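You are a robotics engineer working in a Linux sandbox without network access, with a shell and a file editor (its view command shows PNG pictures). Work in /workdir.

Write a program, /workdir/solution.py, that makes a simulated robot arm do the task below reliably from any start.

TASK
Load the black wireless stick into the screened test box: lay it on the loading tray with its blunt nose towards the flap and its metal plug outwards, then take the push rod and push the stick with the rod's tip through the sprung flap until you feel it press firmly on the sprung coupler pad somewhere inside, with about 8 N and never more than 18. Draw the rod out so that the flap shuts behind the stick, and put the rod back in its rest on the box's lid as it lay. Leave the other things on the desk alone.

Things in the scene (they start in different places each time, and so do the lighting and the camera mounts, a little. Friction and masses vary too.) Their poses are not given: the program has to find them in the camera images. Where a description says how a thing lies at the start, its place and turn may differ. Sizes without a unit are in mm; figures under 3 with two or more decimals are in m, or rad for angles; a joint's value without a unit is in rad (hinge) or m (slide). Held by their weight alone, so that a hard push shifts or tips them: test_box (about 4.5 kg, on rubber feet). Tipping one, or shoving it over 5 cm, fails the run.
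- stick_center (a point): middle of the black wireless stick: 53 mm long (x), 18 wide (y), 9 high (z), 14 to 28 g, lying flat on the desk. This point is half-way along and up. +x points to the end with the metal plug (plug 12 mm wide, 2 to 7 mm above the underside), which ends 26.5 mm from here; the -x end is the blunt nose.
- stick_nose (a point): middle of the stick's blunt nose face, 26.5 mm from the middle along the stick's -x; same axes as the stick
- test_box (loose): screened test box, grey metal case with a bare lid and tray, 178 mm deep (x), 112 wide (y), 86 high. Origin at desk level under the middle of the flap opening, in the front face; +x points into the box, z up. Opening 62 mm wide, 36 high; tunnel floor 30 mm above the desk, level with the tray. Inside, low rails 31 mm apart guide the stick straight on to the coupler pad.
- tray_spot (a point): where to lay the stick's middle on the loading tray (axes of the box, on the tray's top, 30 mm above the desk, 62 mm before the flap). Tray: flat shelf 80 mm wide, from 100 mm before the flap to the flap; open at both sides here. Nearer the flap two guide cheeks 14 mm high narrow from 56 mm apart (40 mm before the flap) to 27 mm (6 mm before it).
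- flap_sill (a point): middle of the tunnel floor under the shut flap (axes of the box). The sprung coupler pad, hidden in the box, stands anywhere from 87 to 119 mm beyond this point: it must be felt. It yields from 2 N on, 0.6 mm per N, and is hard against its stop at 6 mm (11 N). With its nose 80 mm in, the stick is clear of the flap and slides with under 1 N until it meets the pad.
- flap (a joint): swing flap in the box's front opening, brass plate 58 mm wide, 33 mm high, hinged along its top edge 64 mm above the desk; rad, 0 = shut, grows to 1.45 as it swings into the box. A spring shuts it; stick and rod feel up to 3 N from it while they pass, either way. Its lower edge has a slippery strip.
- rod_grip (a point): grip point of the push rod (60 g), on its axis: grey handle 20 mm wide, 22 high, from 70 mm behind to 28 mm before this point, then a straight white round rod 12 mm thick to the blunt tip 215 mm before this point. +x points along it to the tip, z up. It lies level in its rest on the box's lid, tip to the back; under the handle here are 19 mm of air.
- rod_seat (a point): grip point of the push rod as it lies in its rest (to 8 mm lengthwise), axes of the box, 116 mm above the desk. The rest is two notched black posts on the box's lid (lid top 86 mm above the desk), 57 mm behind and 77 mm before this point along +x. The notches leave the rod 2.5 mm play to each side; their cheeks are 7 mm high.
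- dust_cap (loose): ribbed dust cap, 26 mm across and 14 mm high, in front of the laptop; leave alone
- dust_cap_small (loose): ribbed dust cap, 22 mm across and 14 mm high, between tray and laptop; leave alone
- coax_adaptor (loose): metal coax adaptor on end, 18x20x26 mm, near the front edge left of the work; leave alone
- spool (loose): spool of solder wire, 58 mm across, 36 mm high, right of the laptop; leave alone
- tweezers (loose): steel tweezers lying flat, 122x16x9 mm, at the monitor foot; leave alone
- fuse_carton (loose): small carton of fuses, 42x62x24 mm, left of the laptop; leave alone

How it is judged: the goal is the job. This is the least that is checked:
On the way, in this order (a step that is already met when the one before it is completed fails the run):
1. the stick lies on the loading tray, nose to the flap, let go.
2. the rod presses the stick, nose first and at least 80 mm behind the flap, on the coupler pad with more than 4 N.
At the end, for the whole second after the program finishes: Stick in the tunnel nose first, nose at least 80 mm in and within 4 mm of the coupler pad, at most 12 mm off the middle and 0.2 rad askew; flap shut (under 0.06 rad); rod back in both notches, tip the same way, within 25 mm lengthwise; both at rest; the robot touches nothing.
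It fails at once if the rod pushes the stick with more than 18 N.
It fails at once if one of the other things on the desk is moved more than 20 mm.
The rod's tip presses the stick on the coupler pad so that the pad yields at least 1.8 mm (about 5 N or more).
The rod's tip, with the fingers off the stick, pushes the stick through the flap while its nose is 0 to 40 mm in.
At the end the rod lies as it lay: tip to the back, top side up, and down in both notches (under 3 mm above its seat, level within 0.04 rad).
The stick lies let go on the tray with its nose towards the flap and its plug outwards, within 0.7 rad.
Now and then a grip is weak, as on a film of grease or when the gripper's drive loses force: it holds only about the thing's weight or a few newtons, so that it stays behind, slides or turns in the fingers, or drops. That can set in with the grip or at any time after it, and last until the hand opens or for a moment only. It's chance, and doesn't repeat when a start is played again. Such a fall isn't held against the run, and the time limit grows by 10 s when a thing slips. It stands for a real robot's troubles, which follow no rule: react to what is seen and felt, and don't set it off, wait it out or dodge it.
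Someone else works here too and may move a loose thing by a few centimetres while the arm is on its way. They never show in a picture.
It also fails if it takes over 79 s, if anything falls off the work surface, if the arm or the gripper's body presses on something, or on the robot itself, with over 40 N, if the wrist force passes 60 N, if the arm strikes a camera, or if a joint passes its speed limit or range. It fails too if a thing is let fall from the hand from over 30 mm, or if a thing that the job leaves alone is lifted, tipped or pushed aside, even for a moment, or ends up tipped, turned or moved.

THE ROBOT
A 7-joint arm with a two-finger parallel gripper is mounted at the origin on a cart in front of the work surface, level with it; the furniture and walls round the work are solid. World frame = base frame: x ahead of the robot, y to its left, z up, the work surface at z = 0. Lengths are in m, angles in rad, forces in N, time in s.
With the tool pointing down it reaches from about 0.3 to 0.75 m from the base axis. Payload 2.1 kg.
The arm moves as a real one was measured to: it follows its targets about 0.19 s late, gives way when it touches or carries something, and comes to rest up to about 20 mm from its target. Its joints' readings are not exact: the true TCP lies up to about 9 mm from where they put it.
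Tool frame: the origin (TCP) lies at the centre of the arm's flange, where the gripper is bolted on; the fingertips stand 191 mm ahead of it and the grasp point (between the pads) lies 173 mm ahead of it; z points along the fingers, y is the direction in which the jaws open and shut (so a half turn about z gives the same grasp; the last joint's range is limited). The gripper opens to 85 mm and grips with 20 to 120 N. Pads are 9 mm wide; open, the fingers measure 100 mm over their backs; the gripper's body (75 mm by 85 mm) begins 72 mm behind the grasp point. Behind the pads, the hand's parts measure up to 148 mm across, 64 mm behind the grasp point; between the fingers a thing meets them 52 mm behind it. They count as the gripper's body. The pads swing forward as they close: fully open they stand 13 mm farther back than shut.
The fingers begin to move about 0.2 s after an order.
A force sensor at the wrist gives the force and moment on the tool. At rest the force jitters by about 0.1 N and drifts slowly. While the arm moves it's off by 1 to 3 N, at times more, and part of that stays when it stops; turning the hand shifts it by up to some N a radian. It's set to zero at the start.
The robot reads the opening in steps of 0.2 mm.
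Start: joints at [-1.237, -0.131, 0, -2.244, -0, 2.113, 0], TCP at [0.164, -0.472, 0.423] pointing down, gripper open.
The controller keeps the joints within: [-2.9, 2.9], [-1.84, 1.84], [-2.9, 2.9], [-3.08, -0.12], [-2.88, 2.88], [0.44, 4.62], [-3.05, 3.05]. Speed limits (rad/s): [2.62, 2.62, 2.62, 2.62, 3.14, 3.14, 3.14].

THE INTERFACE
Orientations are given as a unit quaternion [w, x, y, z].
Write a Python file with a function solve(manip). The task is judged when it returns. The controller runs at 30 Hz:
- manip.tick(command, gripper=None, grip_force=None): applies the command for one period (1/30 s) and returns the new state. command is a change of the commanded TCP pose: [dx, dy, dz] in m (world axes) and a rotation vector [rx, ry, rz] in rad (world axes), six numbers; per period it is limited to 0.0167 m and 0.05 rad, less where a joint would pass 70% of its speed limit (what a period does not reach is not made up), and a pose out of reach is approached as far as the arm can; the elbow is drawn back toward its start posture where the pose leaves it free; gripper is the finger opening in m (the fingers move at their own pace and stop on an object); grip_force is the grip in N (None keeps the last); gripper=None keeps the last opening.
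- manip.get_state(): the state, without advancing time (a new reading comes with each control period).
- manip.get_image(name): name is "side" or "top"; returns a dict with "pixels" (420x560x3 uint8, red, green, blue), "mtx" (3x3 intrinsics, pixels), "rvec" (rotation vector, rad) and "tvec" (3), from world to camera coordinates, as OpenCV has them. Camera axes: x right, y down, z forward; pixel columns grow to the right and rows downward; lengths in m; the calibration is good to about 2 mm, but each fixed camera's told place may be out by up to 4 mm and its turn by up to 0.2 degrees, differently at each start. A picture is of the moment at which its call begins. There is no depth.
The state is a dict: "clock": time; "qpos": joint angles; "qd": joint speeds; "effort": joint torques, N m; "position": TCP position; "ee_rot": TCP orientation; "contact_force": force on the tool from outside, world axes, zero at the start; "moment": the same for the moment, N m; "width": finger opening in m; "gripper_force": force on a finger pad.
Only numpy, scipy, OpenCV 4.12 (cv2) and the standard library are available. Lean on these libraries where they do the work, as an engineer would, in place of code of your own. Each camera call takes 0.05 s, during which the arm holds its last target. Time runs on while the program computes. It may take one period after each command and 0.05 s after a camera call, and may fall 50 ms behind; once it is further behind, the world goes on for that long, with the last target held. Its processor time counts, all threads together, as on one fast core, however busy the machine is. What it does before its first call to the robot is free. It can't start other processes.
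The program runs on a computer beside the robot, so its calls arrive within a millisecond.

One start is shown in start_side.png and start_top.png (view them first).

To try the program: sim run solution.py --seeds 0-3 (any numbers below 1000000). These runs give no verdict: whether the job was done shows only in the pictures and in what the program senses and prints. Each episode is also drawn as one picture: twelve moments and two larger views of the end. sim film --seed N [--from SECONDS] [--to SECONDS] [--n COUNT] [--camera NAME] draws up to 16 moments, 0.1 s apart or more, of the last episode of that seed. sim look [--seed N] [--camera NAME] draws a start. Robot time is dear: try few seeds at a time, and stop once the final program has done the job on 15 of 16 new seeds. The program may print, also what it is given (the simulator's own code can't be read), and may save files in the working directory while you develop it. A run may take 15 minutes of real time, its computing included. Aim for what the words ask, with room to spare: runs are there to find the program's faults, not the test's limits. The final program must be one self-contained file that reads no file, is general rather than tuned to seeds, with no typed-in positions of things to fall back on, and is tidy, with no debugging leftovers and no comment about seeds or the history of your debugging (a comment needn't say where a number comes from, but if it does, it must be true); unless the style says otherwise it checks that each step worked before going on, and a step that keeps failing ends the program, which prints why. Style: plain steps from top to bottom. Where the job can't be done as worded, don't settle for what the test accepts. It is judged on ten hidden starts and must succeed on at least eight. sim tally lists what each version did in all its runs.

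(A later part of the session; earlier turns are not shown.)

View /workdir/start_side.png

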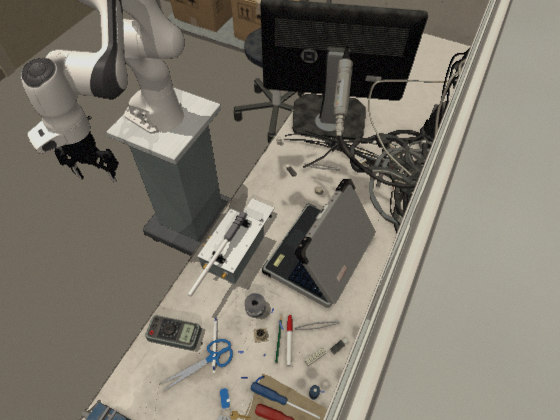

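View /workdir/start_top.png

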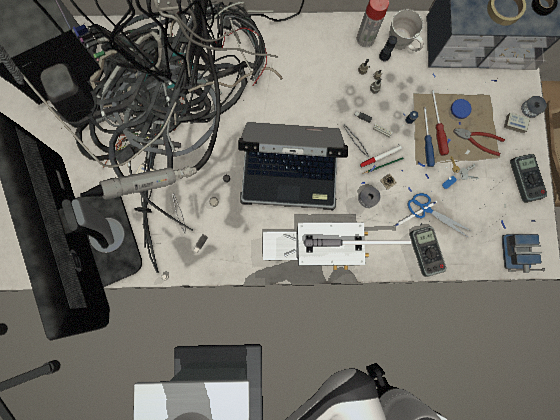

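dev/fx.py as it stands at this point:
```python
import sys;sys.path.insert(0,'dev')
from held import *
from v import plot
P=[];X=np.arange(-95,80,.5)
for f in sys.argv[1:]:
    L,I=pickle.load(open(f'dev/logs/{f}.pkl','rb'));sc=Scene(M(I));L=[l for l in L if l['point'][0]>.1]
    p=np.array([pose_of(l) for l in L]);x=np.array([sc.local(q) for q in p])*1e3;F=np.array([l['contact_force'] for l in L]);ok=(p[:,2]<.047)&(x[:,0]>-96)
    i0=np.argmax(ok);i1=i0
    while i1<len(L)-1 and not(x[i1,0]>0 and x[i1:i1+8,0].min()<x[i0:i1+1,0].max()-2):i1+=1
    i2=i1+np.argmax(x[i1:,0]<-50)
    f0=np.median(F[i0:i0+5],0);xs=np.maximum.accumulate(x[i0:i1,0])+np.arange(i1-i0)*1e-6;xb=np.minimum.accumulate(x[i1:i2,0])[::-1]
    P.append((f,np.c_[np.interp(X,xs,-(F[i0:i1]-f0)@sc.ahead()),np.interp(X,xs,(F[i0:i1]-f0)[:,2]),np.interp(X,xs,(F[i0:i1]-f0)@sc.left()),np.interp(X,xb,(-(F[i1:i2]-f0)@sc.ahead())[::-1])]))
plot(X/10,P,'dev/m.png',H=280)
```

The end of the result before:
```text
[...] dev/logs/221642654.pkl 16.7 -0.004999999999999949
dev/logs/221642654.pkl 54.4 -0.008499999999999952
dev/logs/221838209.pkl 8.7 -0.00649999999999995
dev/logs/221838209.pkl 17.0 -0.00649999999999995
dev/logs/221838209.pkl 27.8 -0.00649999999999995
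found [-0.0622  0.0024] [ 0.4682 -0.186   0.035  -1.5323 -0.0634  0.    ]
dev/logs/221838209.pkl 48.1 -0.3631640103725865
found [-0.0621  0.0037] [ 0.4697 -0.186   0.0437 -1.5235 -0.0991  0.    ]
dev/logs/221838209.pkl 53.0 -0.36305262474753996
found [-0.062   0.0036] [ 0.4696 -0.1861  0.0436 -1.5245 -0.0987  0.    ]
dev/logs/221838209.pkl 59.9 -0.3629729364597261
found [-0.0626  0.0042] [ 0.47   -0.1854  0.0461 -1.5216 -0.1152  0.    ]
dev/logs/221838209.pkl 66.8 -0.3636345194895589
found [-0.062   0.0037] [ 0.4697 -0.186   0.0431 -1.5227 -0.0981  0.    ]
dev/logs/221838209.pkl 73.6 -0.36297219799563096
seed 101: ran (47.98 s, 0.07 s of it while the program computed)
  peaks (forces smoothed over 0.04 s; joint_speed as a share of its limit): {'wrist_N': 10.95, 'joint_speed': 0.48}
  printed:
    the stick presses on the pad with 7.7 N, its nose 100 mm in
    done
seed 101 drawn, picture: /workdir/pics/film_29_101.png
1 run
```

```bash
cd /workdir && python3 dev/fx.py 220960114 220960924 220975733 220690577; sim film --seed 101 --from 17 --to 22 --n 4 --camera top
```

View /workdir/dev/m.png

```text
picture: /workdir/pics/part_1_101.png
```

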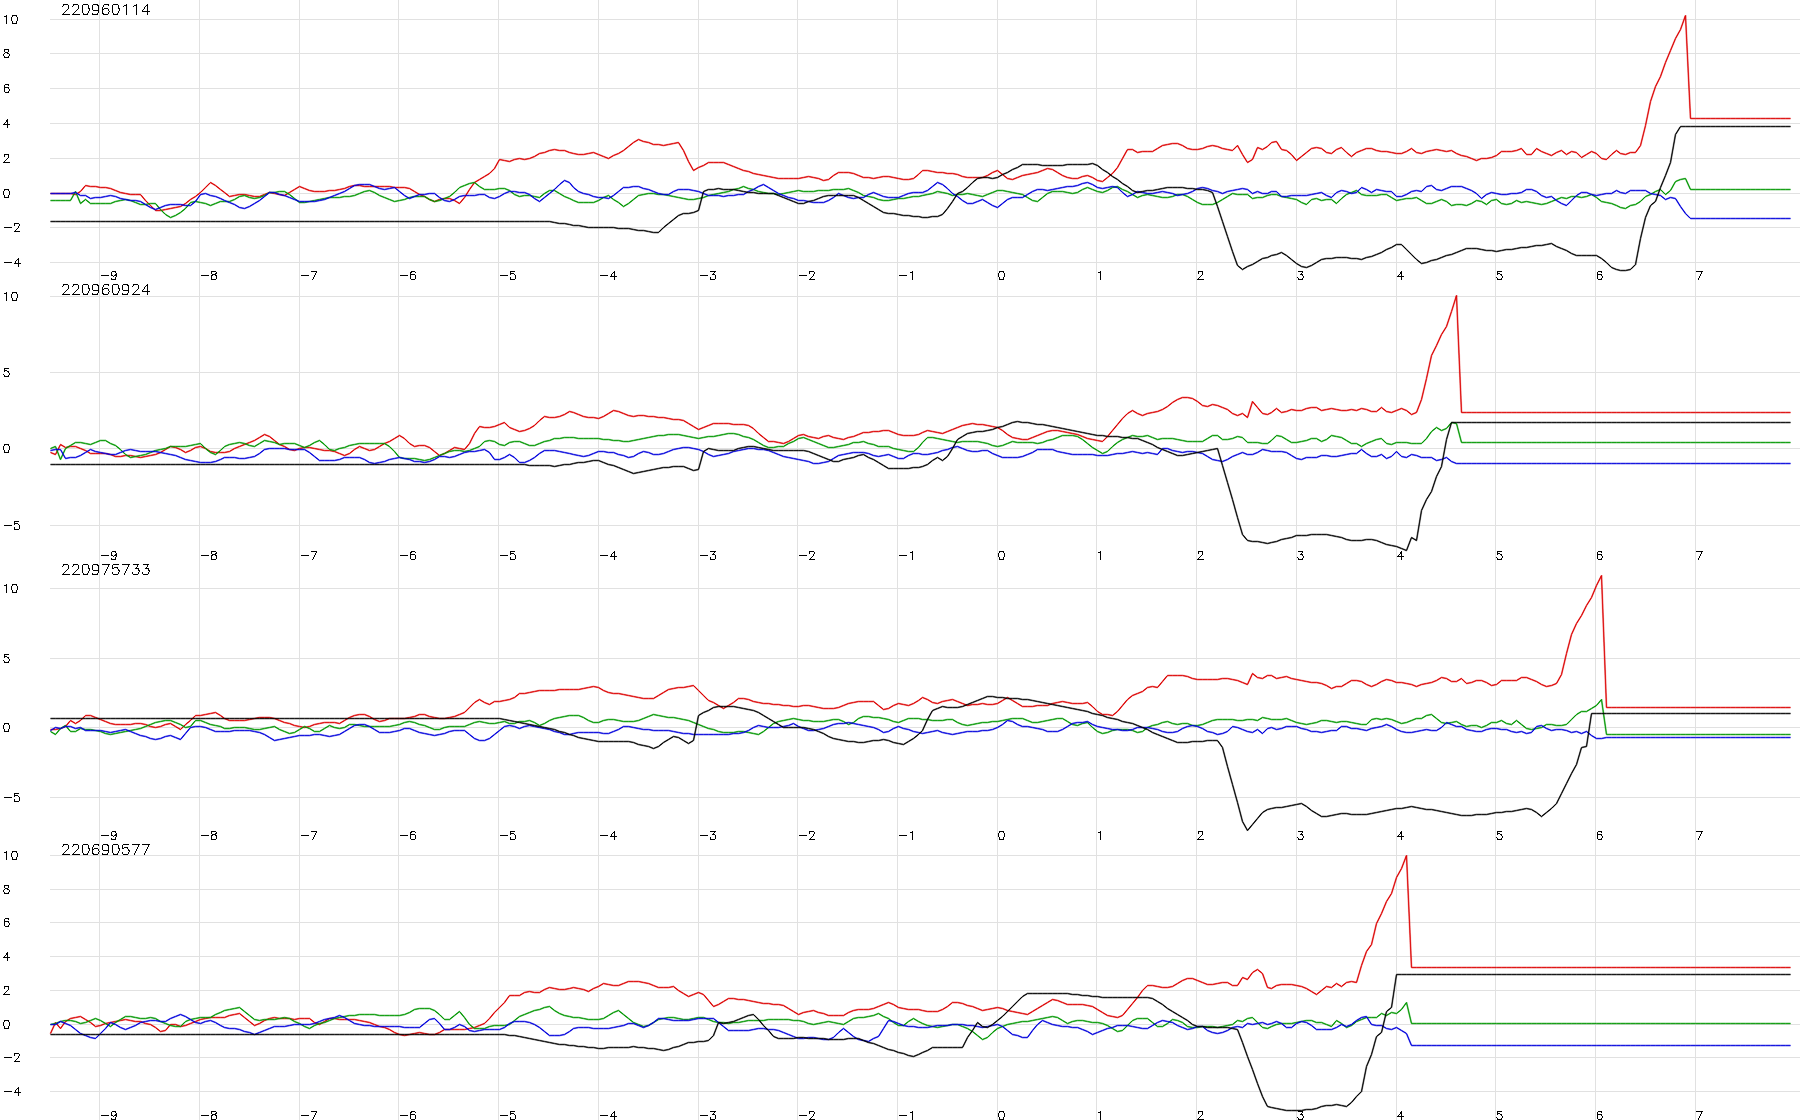

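View /workdir/pics/part_1_101.png

```bash
cd /workdir && sim run solution.py --seeds 1000-1003 2>&1 | tee -a dev/final.txt
```

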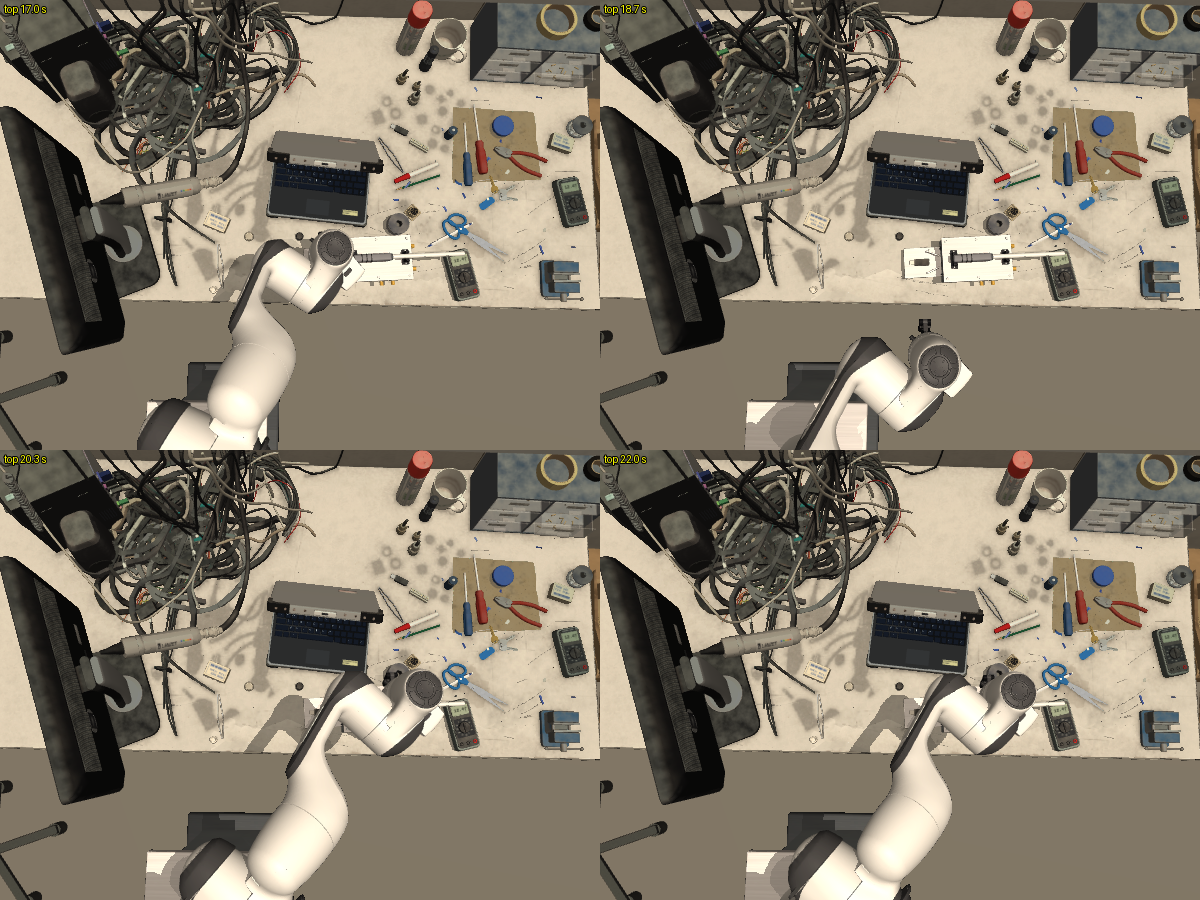

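```text
seed 1000: ran (54.72 s, 0.12 s of it while the program computed)
  peaks (forces smoothed over 0.04 s; joint_speed as a share of its limit): {'wrist_N': 10.5, 'joint_speed': 0.47}; upsets: ['stick was moved 30 mm at 1.7 s']
  printed:
    stick: the stick has been moved; looking again
    the stick presses on the pad with 8.0 N, its nose 108 mm in
    done
seed 1001: ran (54.2 s)
  peaks (forces smoothed over 0.04 s; joint_speed as a share of its limit): {'wrist_N': 11.18, 'joint_speed': 0.46}; upsets: ['stick was moved 31 mm at 1.7 s']
  printed:
    stick: the stick has been moved; looking again
    the stick presses on the pad with 8.2 N, its nose 94 mm in
    done
seed 1002: ran (56.73 s)
  peaks (forces smoothed over 0.04 s; joint_speed as a share of its limit): {'wrist_N': 10.44, 'joint_speed': 0.54}
  printed:
    the stick presses on the pad with 7.8 N, its nose 102 mm in
    done
seed 1003: ran (53.98 s, 0.05 s of it while the program computed)
  peaks (forces smoothed over 0.04 s; joint_speed as a share of its limit): {'wrist_N': 11.04, 'joint_speed': 0.56}; upsets: ['stick was moved 34 mm at 1.9 s']
  printed:
    stick: the stick has been moved; looking again
    the stick presses on the pad with 8.2 N, its nose 115 mm in
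    done
seed 1000 drawn, picture: /workdir/pics/film_33_1000.png
seed 1001 drawn, picture: /workdir/pics/film_33_1001.png
seed 1002 drawn, picture: /workdir/pics/film_33_1002.png
seed 1003 drawn, picture: /workdir/pics/film_33_1003.png
4 run
```

```bash
cd /workdir && sim run solution.py --seeds 1004-1007 2>&1 | tee -a dev/final.txt; cat > dev/ends.py <<'E'
import sys,glob,os,cv2,numpy as np
o=[]
for s in range(int(sys.argv[1]),int(sys.argv[2])+1):
    f=sorted(glob.glob(f'pics/film_*_{s}.png'),key=os.path.getmtime)
    if not f:continue
    m=cv2.imread(f[-1]);a=cv2.resize(m[855:1005,140:500],None,fx=1.6,fy=1.6,interpolation=cv2.INTER_CUBIC);b=cv2.resize(m[850:1040,760:960],(252,240),interpolation=cv2.INTER_CUBIC)
    x=np.hstack([a,b]);cv2.putText(x,str(s),(4,22),0,.8,(0,0,255),2);o.append(x)
if len(o)%2:o.append(0*o[0])
cv2.imwrite('dev/m.png',np.vstack([np.hstack(o[i:i+2]) for i in range(0,len(o),2)]))
E
python3 dev/ends.py 1000 1007
```

View /workdir/dev/m.png

```text
seed 1004: ran (50.68 s, 0.05 s of it while the program computed)
  peaks (forces smoothed over 0.04 s; joint_speed as a share of its limit): {'wrist_N': 11.25, 'joint_speed': 0.53}; upsets: ['stick was moved 32 mm at 1.9 s']
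  printed:
    stick: the stick has been moved; looking again
    the stick presses on the pad with 7.8 N, its nose 111 mm in
    done
seed 1005: ran (47.8 s, 0.1 s of it while the program computed)
  peaks (forces smoothed over 0.04 s; joint_speed as a share of its limit): {'wrist_N': 10.62, 'joint_speed': 0.54}
  printed:
    the stick presses on the pad with 7.7 N, its nose 117 mm in
    done
seed 1006: ran (54.13 s, 0.09 s of it while the program computed)
  peaks (forces smoothed over 0.04 s; joint_speed as a share of its limit): {'wrist_N': 10.97, 'joint_speed': 0.56}; upsets: ['stick was moved 27 mm at 5.8 s']
  printed:
    stick: the stick has been moved; looking again
    the stick presses on the pad with 7.7 N, its nose 117 mm in
    done
seed 1007: ran (53.16 s, 0.06 s of it while the program computed)
  peaks (forces smoothed over 0.04 s; joint_speed as a share of its limit): {'wrist_N': 10.27, 'joint_speed': 0.5}; upsets: ['stick was moved 19 mm at 1.5 s']
  printed:
    stick: the stick has been moved; looking again
    the stick presses on the pad with 7.8 N, its nose 109 mm in
    done
seed 1004 drawn, picture: /workdir/pics/film_37_1004.png
seed 1005 drawn, picture: /workdir/pics/film_37_1005.png
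seed 1006 drawn, picture: /workdir/pics/film_37_1006.png
seed 1007 drawn, picture: /workdir/pics/film_37_1007.png
4 run
```

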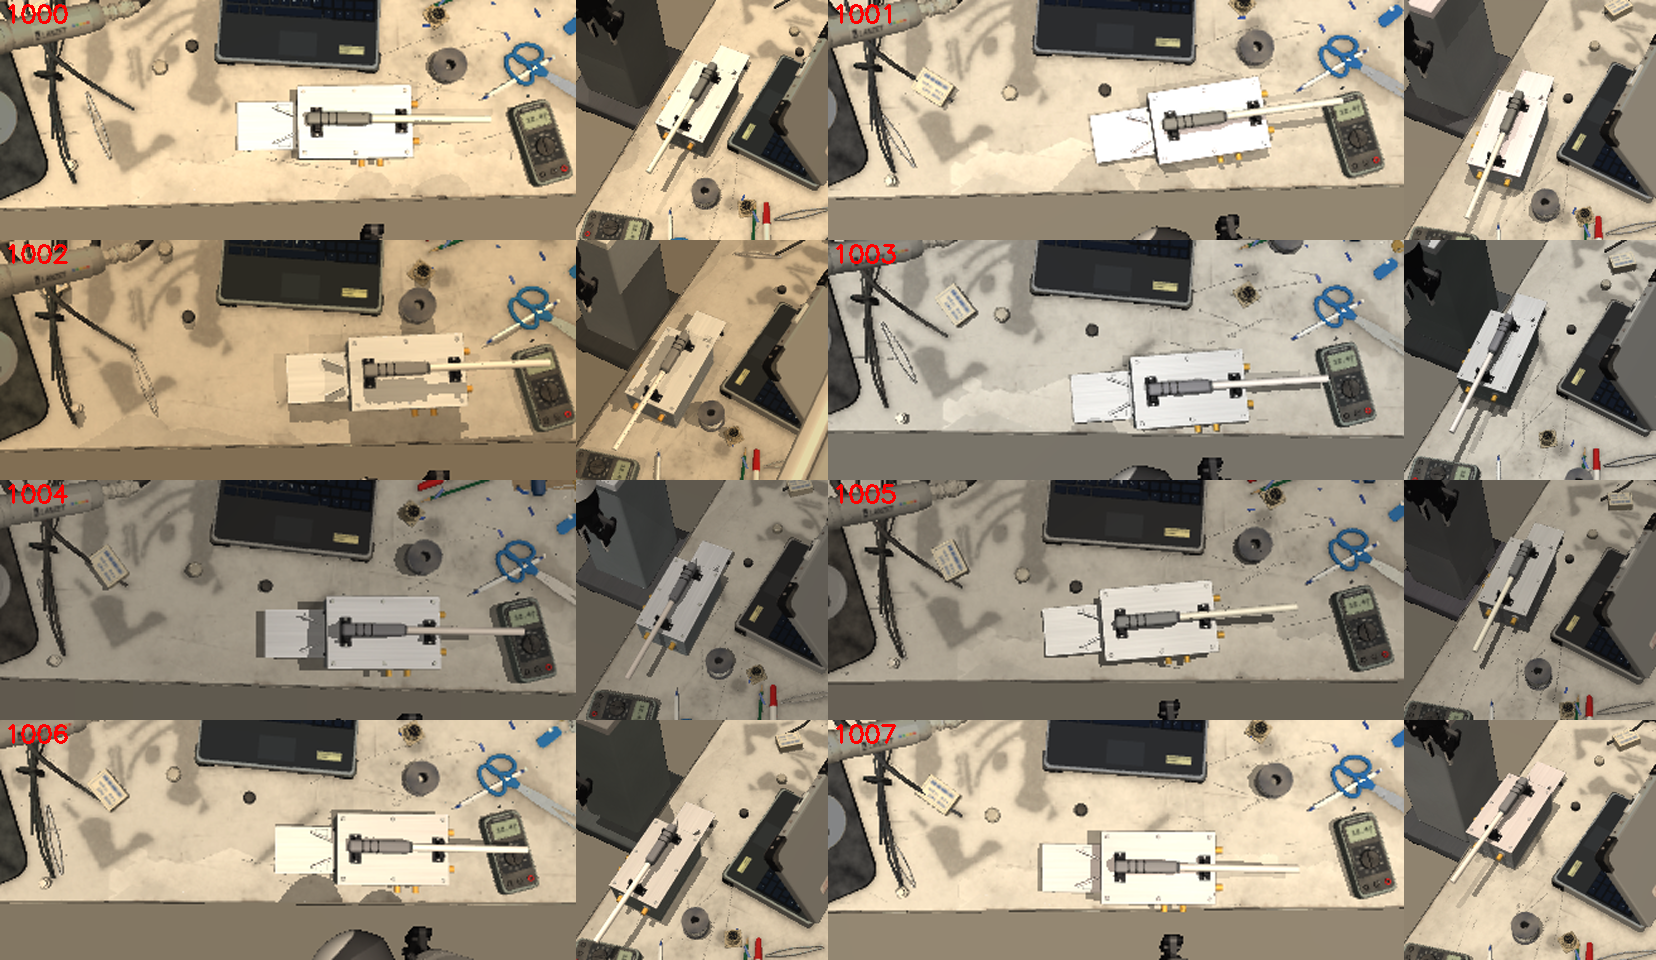

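```bash
cd /workdir && sim run solution.py --seeds 1008-1011 2>&1 | tee -a dev/final.txt
```

```text
seed 1008: ran (57.67 s)
  peaks (forces smoothed over 0.04 s; joint_speed as a share of its limit): {'wrist_N': 10.35, 'joint_speed': 0.44}; upsets: ['stick was moved 19 mm at 1.5 s']
  printed:
    stick: the stick has been moved; looking again
    rod: the grip has gone weak; trying again
    the stick presses on the pad with 7.6 N, its nose 122 mm in
    done
seed 1009: ran (57.02 s, 0.08 s of it while the program computed)
  peaks (forces smoothed over 0.04 s; joint_speed as a share of its limit): {'wrist_N': 10.71, 'joint_speed': 0.51}; upsets: ['stick was moved 32 mm at 2.2 s']
  printed:
    stick: the stick has been moved; looking again
    the stick presses on the pad with 7.5 N, its nose 117 mm in
    done
seed 1010: ran (50.53 s, 0.06 s of it while the program computed)
  peaks (forces smoothed over 0.04 s; joint_speed as a share of its limit): {'wrist_N': 10.34, 'joint_speed': 0.47}
  printed:
    the stick presses on the pad with 7.4 N, its nose 118 mm in
    done
seed 1011: ran (1.45 s, 0.05 s of it while the program computed)
  peaks (forces smoothed over 0.04 s; joint_speed as a share of its limit): {'wrist_N': 0.05, 'joint_speed': 0.0}
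  printed:
    stopped: cannot see the stick
seed 1008 drawn, picture: /workdir/pics/film_41_1008.png
seed 1009 drawn, picture: /workdir/pics/film_41_1009.png
seed 1010 drawn, picture: /workdir/pics/film_41_1010.png
4 run
```

```bash
cd /workdir && for c in top side; do p=$(sim look --seed 1011 --camera $c | sed 's/picture: //'); mv $p dev/looks/1011_$c.png; done; python3 - <<'E'
import cv2,numpy as np
o=[]
for s in(1011,221):
    a,b=(cv2.imread(f'dev/looks/{s}_{c}.png') for c in('top','side'))
    o.append(np.hstack([cv2.resize(a[130:300,100:420],None,fx=3.5,fy=3.5,interpolation=cv2.INTER_CUBIC),cv2.resize(b[110:300,180:370],(595,595),interpolation=cv2.INTER_CUBIC)]))
cv2.imwrite('dev/m.png',np.vstack(o))
E
```

View /workdir/dev/m.png

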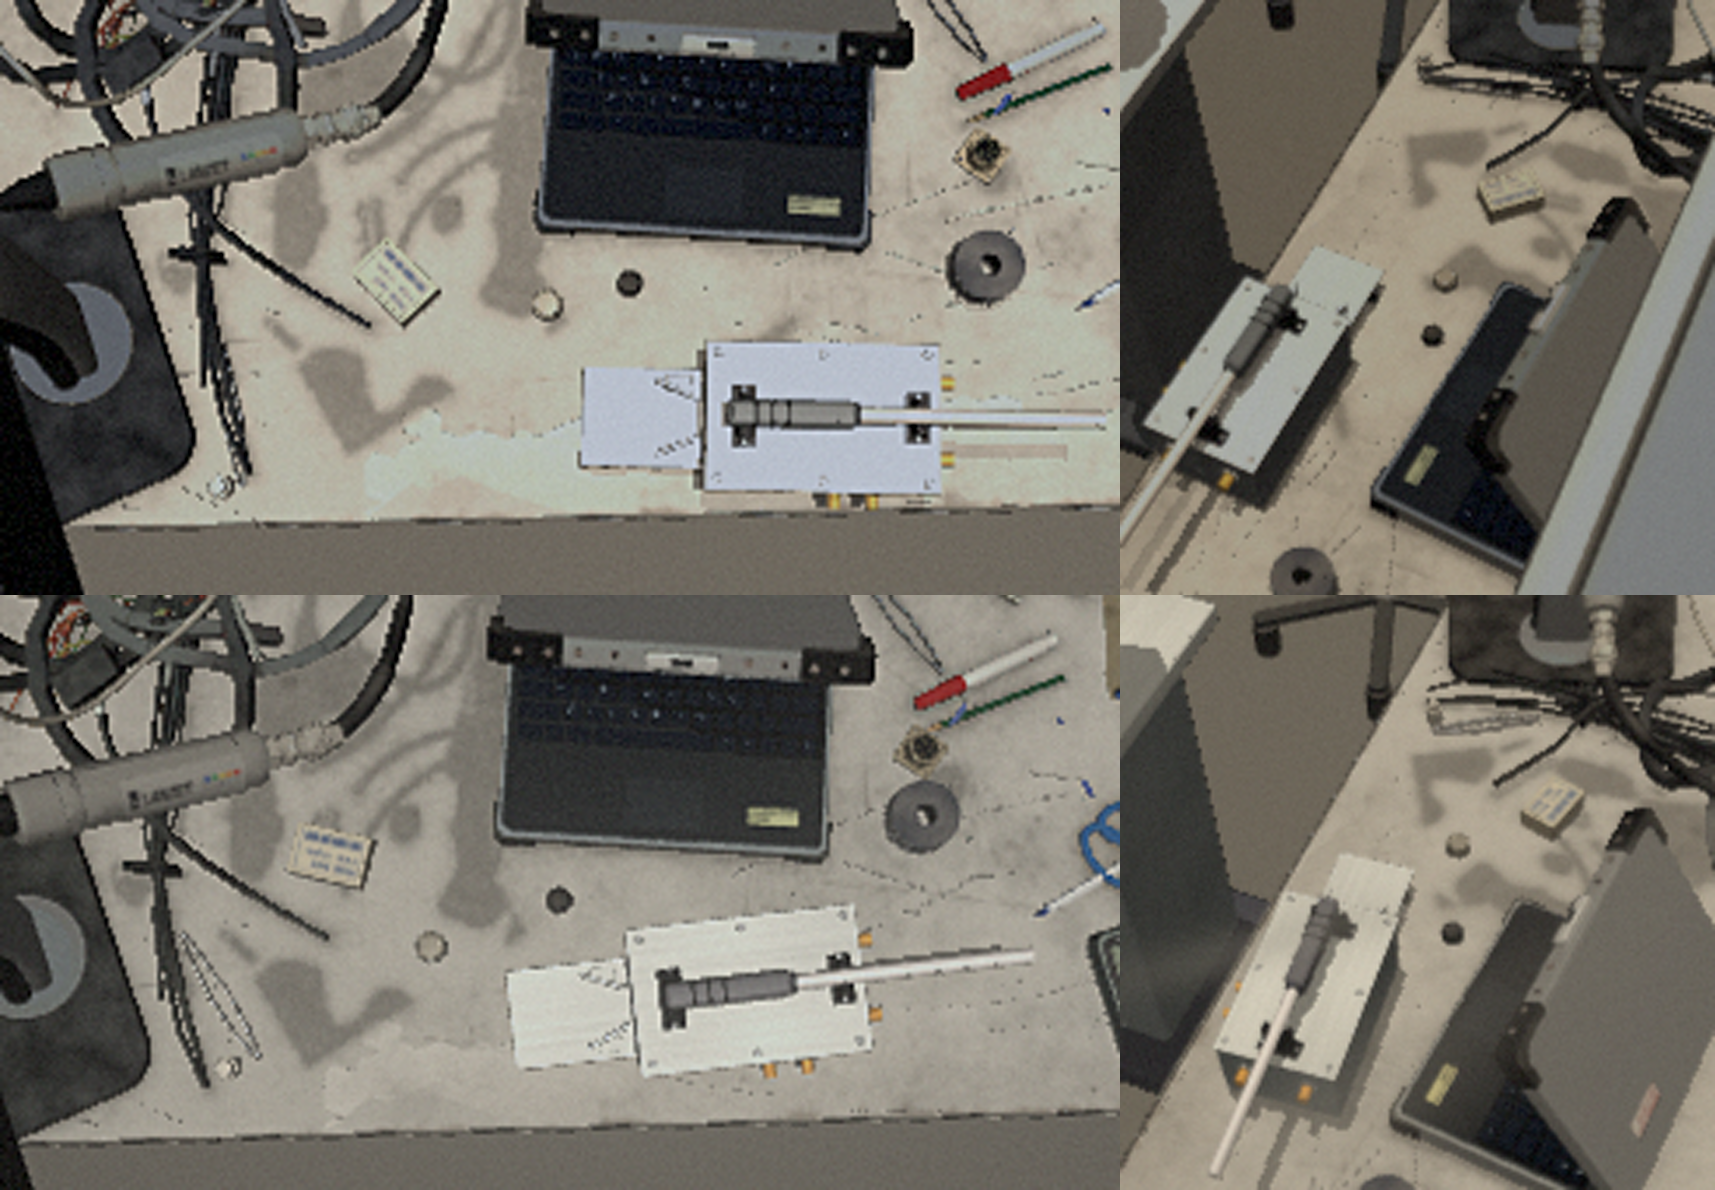

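```bash
cd /workdir && python3 - <<'E'
import cv2,numpy as np
o=[]
for s in(1011,221,263):
    a,b=(cv2.imread(f'dev/looks/{s}_{c}.png') for c in('top','side'))
    g=lambda m:(255*(m/255.)**.6).astype(np.uint8)
    o.append(np.hstack([cv2.resize(g(x),(420,420),interpolation=cv2.INTER_CUBIC) for x in(a[185:280,115:210],a[205:285,230:310],b[175:245,215:285],b[105:175,265:335])]))
cv2.imwrite('dev/m.png',np.vstack(o))
E
sim run solution.py --seeds 1012-1015 2>&1 | tee -a dev/final.txt
```

View /workdir/dev/m.png

```text
seed 1012: ran (46.96 s, 0.06 s of it while the program computed)
  peaks (forces smoothed over 0.04 s; joint_speed as a share of its limit): {'wrist_N': 10.95, 'joint_speed': 0.5}
  printed:
    the stick presses on the pad with 7.8 N, its nose 107 mm in
    done
seed 1013: ran (52.63 s, 0.07 s of it while the program computed)
  peaks (forces smoothed over 0.04 s; joint_speed as a share of its limit): {'wrist_N': 11.09, 'joint_speed': 0.51}; upsets: ['stick was moved 30 mm at 1.8 s']
  printed:
    stick: the stick has been moved; looking again
    the stick presses on the pad with 8.1 N, its nose 113 mm in
    done
seed 1014: ran (45.07 s)
  peaks (forces smoothed over 0.04 s; joint_speed as a share of its limit): {'wrist_N': 10.4, 'joint_speed': 0.47}
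  printed:
    the stick presses on the pad with 7.8 N, its nose 108 mm in
    done
seed 1015: ran (63.37 s)
  peaks (forces smoothed over 0.04 s; joint_speed as a share of its limit): {'wrist_N': 10.66, 'joint_speed': 0.57}; upsets: ['stick was moved 29 mm at 5.7 s']
  printed:
    stick: the stick has been moved; looking again
    rod: the grip has gone weak; trying again
    the stick presses on the pad with 7.8 N, its nose 93 mm in
    done
seed 1012 drawn, picture: /workdir/pics/film_45_1012.png
seed 1013 drawn, picture: /workdir/pics/film_45_1013.png
seed 1014 drawn, picture: /workdir/pics/film_45_1014.png
seed 1015 drawn, picture: /workdir/pics/film_45_1015.png
4 run
```

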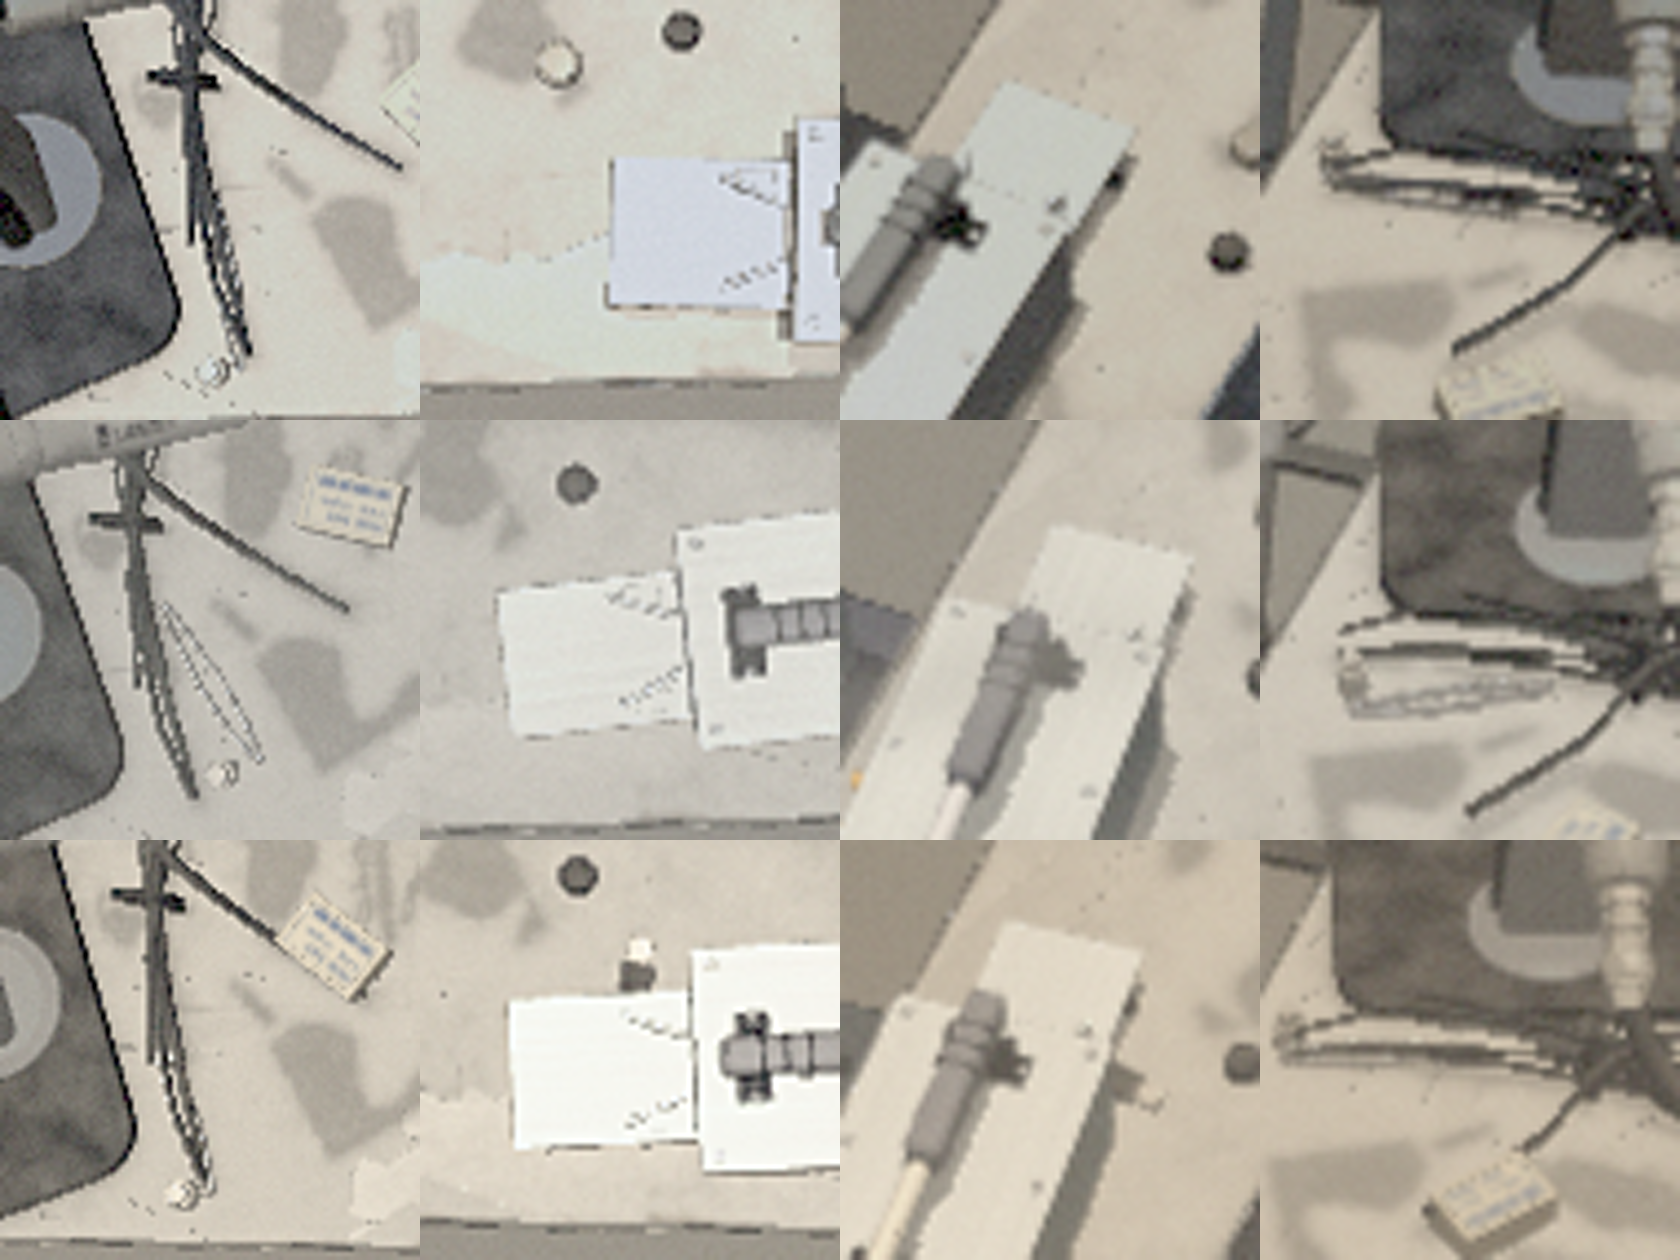

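```bash
cd /workdir && python3 dev/ends.py 1008 1015; sim tally | tail -8; grep -n -i "seed\|debug\|open(\"\|pickle" solution.py; wc -l solution.py; sed -n 1,42p solution.py
```

View /workdir/dev/m.png

```text
version 11, dev/run.py: 2 runs, on seeds 4-5; peak wrist force 11 N, highest fall 0 mm, largest shift of a thing to be left alone 0 mm
version 12, dev/run.py: 4 runs, on seeds 6-9; peak wrist force 11 N, highest fall 0 mm, largest shift of a thing to be left alone 0 mm
version 13, dev/run.py: 1 runs, on seeds 15; peak wrist force 10 N, highest fall 1 mm, largest shift of a thing to be left alone 0 mm
version 14, dev/run.py: 1 runs, on seeds 20; peak wrist force 10 N, highest fall 13 mm, largest shift of a thing to be left alone 4 mm
version 15, dev/run.py: 1 runs, on seeds 20; peak wrist force 11 N, highest fall 12 mm, largest shift of a thing to be left alone 5 mm
version 16, solution.py: 4 runs, on seeds 100-103; peak wrist force 11 N, highest fall 2 mm, largest shift of a thing to be left alone 0 mm
version 17, dev/run.py: 1 runs, on seeds 101; peak wrist force 0 N, highest fall 0 mm, largest shift of a thing to be left alone 0 mm
version 18, solution.py as it stands: 17 runs, on seeds 101,1000-1015; peak wrist force 11 N, highest fall 0 mm, largest shift of a thing to be left alone 1 mm
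1016 solution.py
"""Load the wireless stick into the screened test box, using the push rod.

Poses on the desk are (x, y, yaw); poses in space are (x, y, z, yaw, pitch, roll), a positive
pitch dipping the +x end. All are in the world as the top camera sees it: the side camera is tied to
that by the box, and the arm's readings by touching the tray in view of the side camera.
"""
from collections import deque, namedtuple
from copy import copy

import cv2
import numpy as np
from scipy.spatial.transform import Rotation as Rot

MM = 1e-3
DT = 1 / 30
UP = np.array([0, 0, 1.0, 0, 0, 0])

FINGERTIP = 191 * MM                        # ahead of the flange
TRAY_Z, TRAY_END, LID_Z = 30 * MM, -100 * MM, 86 * MM
BODY_SPOT = -54 * MM                        # where the middle of the stick's black body is laid
BODY_TO_PLUG_END = 32.5 * MM
STICK_LENGTH, STICK_WIDTH = 53 * MM, 18 * MM
PAD_NEAREST, PAD_FARTHEST = 87 * MM, 119 * MM
PRESS, STICK_GRIP, ROD_GRIP = 8.0, 40.0, 100.0
ROD_LENGTH, ROD_RADIUS, HANDLE_WIDTH = 285 * MM, 6 * MM, 20 * MM
SEAT_TIP_X, SEAT_Z = 301 * MM, 116 * MM     # the rod's tip as it lies in the rest
ROD_HOLD = 210 * MM                         # from the tip back to the fingers, near the rod's balance
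ROD_DEPTH = 16 * MM                         # how far the fingertips reach past its axis
ROD_DIP = 0.06                              # pushing tip down keeps the hand clear of the desk
TIP_GIVE = 1.9 * MM                         # per newton under the held rod's tip
ROD_LOW = TRAY_Z + ROD_RADIUS               # the rod's axis as it lies on the tray
ROD_HIGH = SEAT_Z + 28 * MM                 # ... as it is carried over the box
LINE_UP_X = -112 * MM                       # where the tip waits before the tray
OVER_DESK, OVER_BOX = 85 * MM, 175 * MM     # heights of the travelling fingertips
WORK_AREA = ((0.36, 0.74), (-0.7, 0.25))    # the part of the desk within the arm's reach
STAND_BACK_X = 0.315                        # here the hand hides none of the desk from above
WRIST_LIMIT = np.array([0.57, 0.015])       # x, y: keeps wrist and forearm off the desk's furniture
WRIST_HEIGHT = 0.3                          # above the fingertips


class Trouble(Exception):
    """A step did not work."""
```

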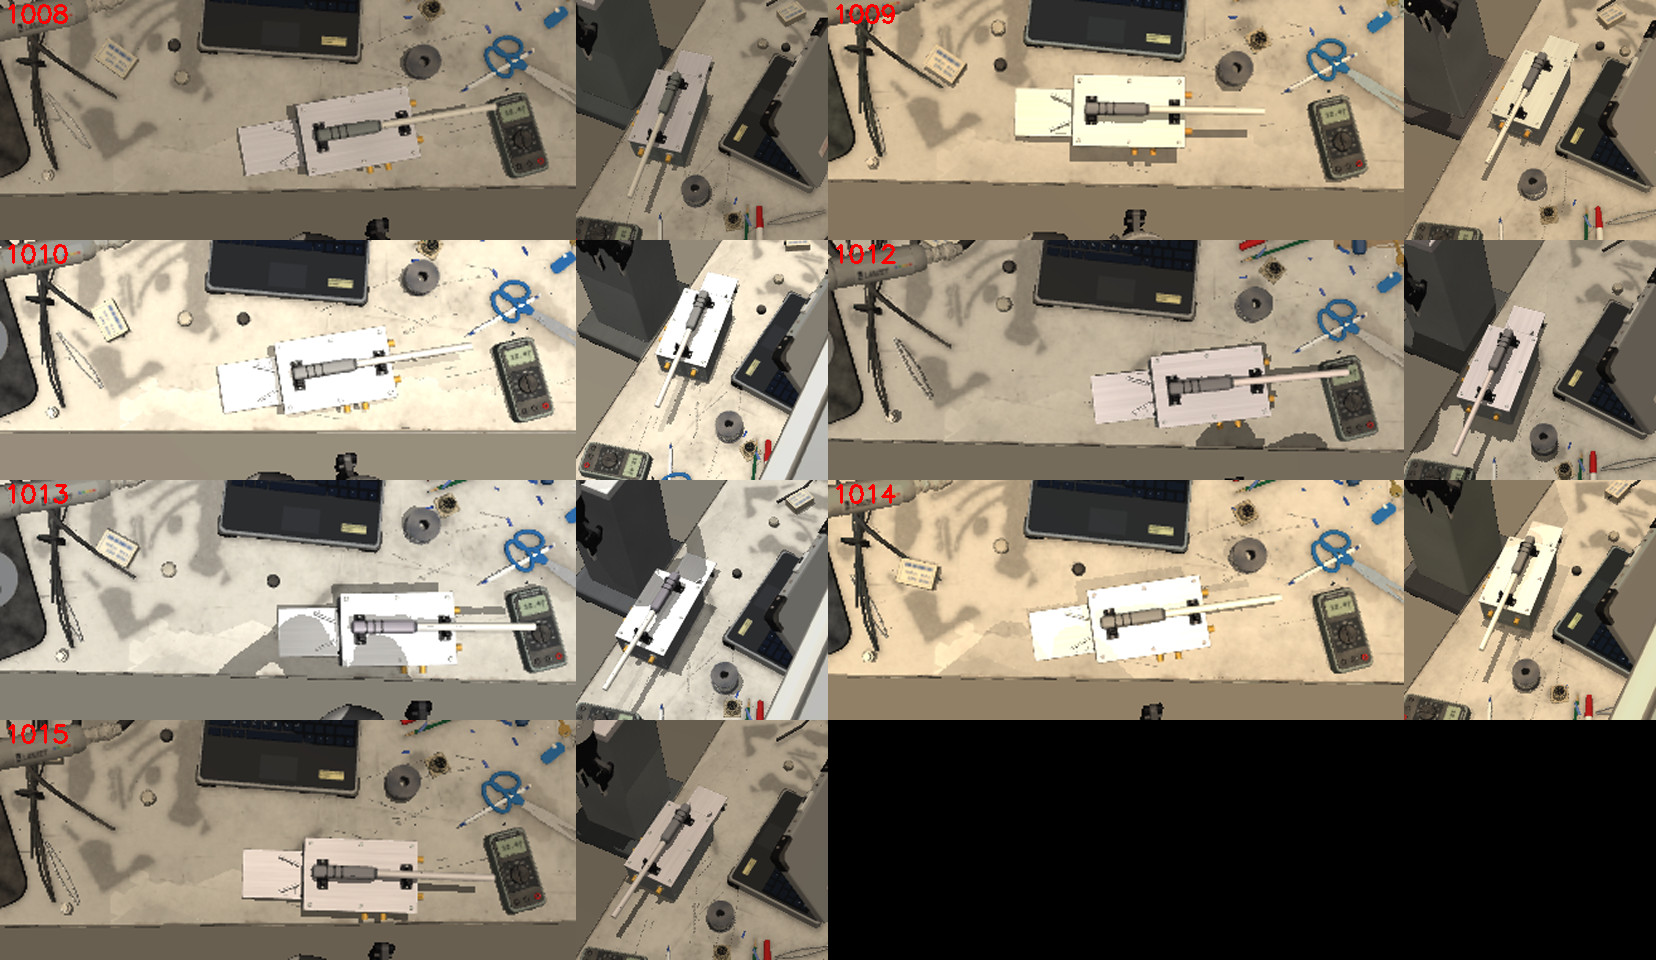

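```bash
cd /workdir && sim film --seed 1015 --from 30 --to 46 --n 16 --camera side; sim film --seed 1008 --from 24 --to 42 --n 16 --camera side; python3 - <<'E'
import cv2,numpy as np,glob,os
o=[]
for s in(1015,1008):
    m=cv2.imread(sorted(glob.glob(f'pics/part_*_{s}.png'),key=os.path.getmtime)[-1]);h,w=m.shape[0]//4,m.shape[1]//4
    t=[m[i*h:(i+1)*h,j*w:(j+1)*w] for i in range(4) for j in range(4)]
    t=[cv2.resize(np.vstack([x[:14,:100],x[45:145,105:205]]),None,fx=2.1,fy=2.1,interpolation=cv2.INTER_CUBIC) for x in t]
    o+=[np.hstack(t[:8]),np.hstack(t[8:])]
cv2.imwrite('dev/m.png',np.vstack(o))
E
```

View /workdir/dev/m.png

```text
picture: /workdir/pics/part_2_1015.png
picture: /workdir/pics/part_3_1008.png
```

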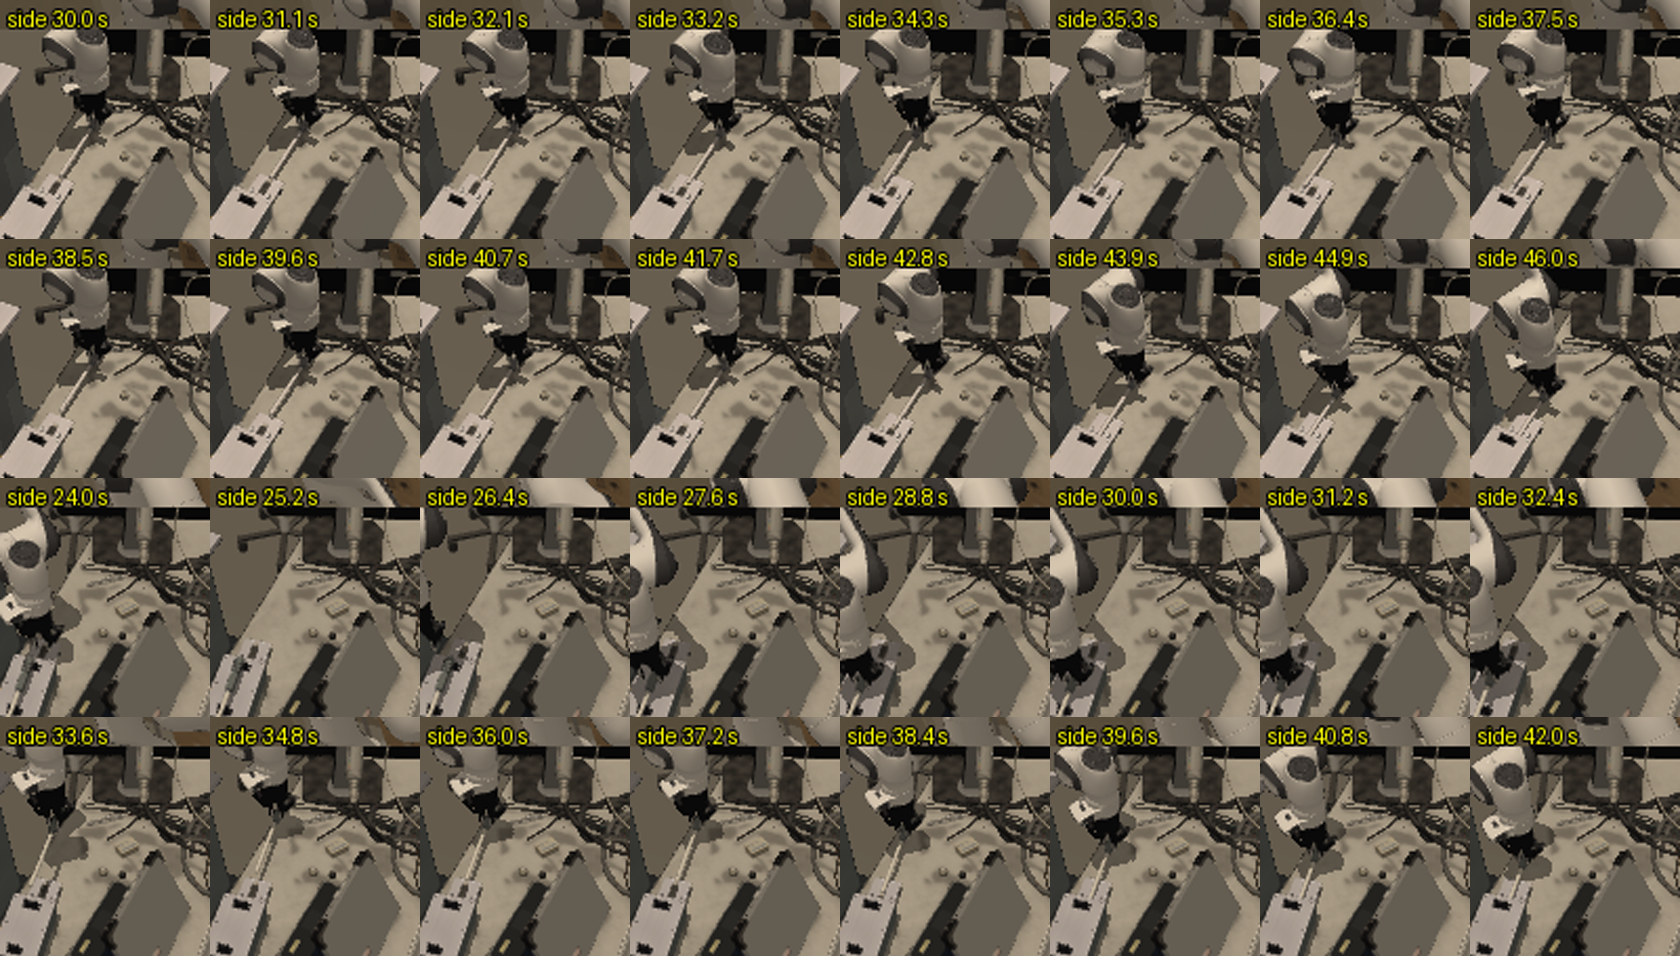

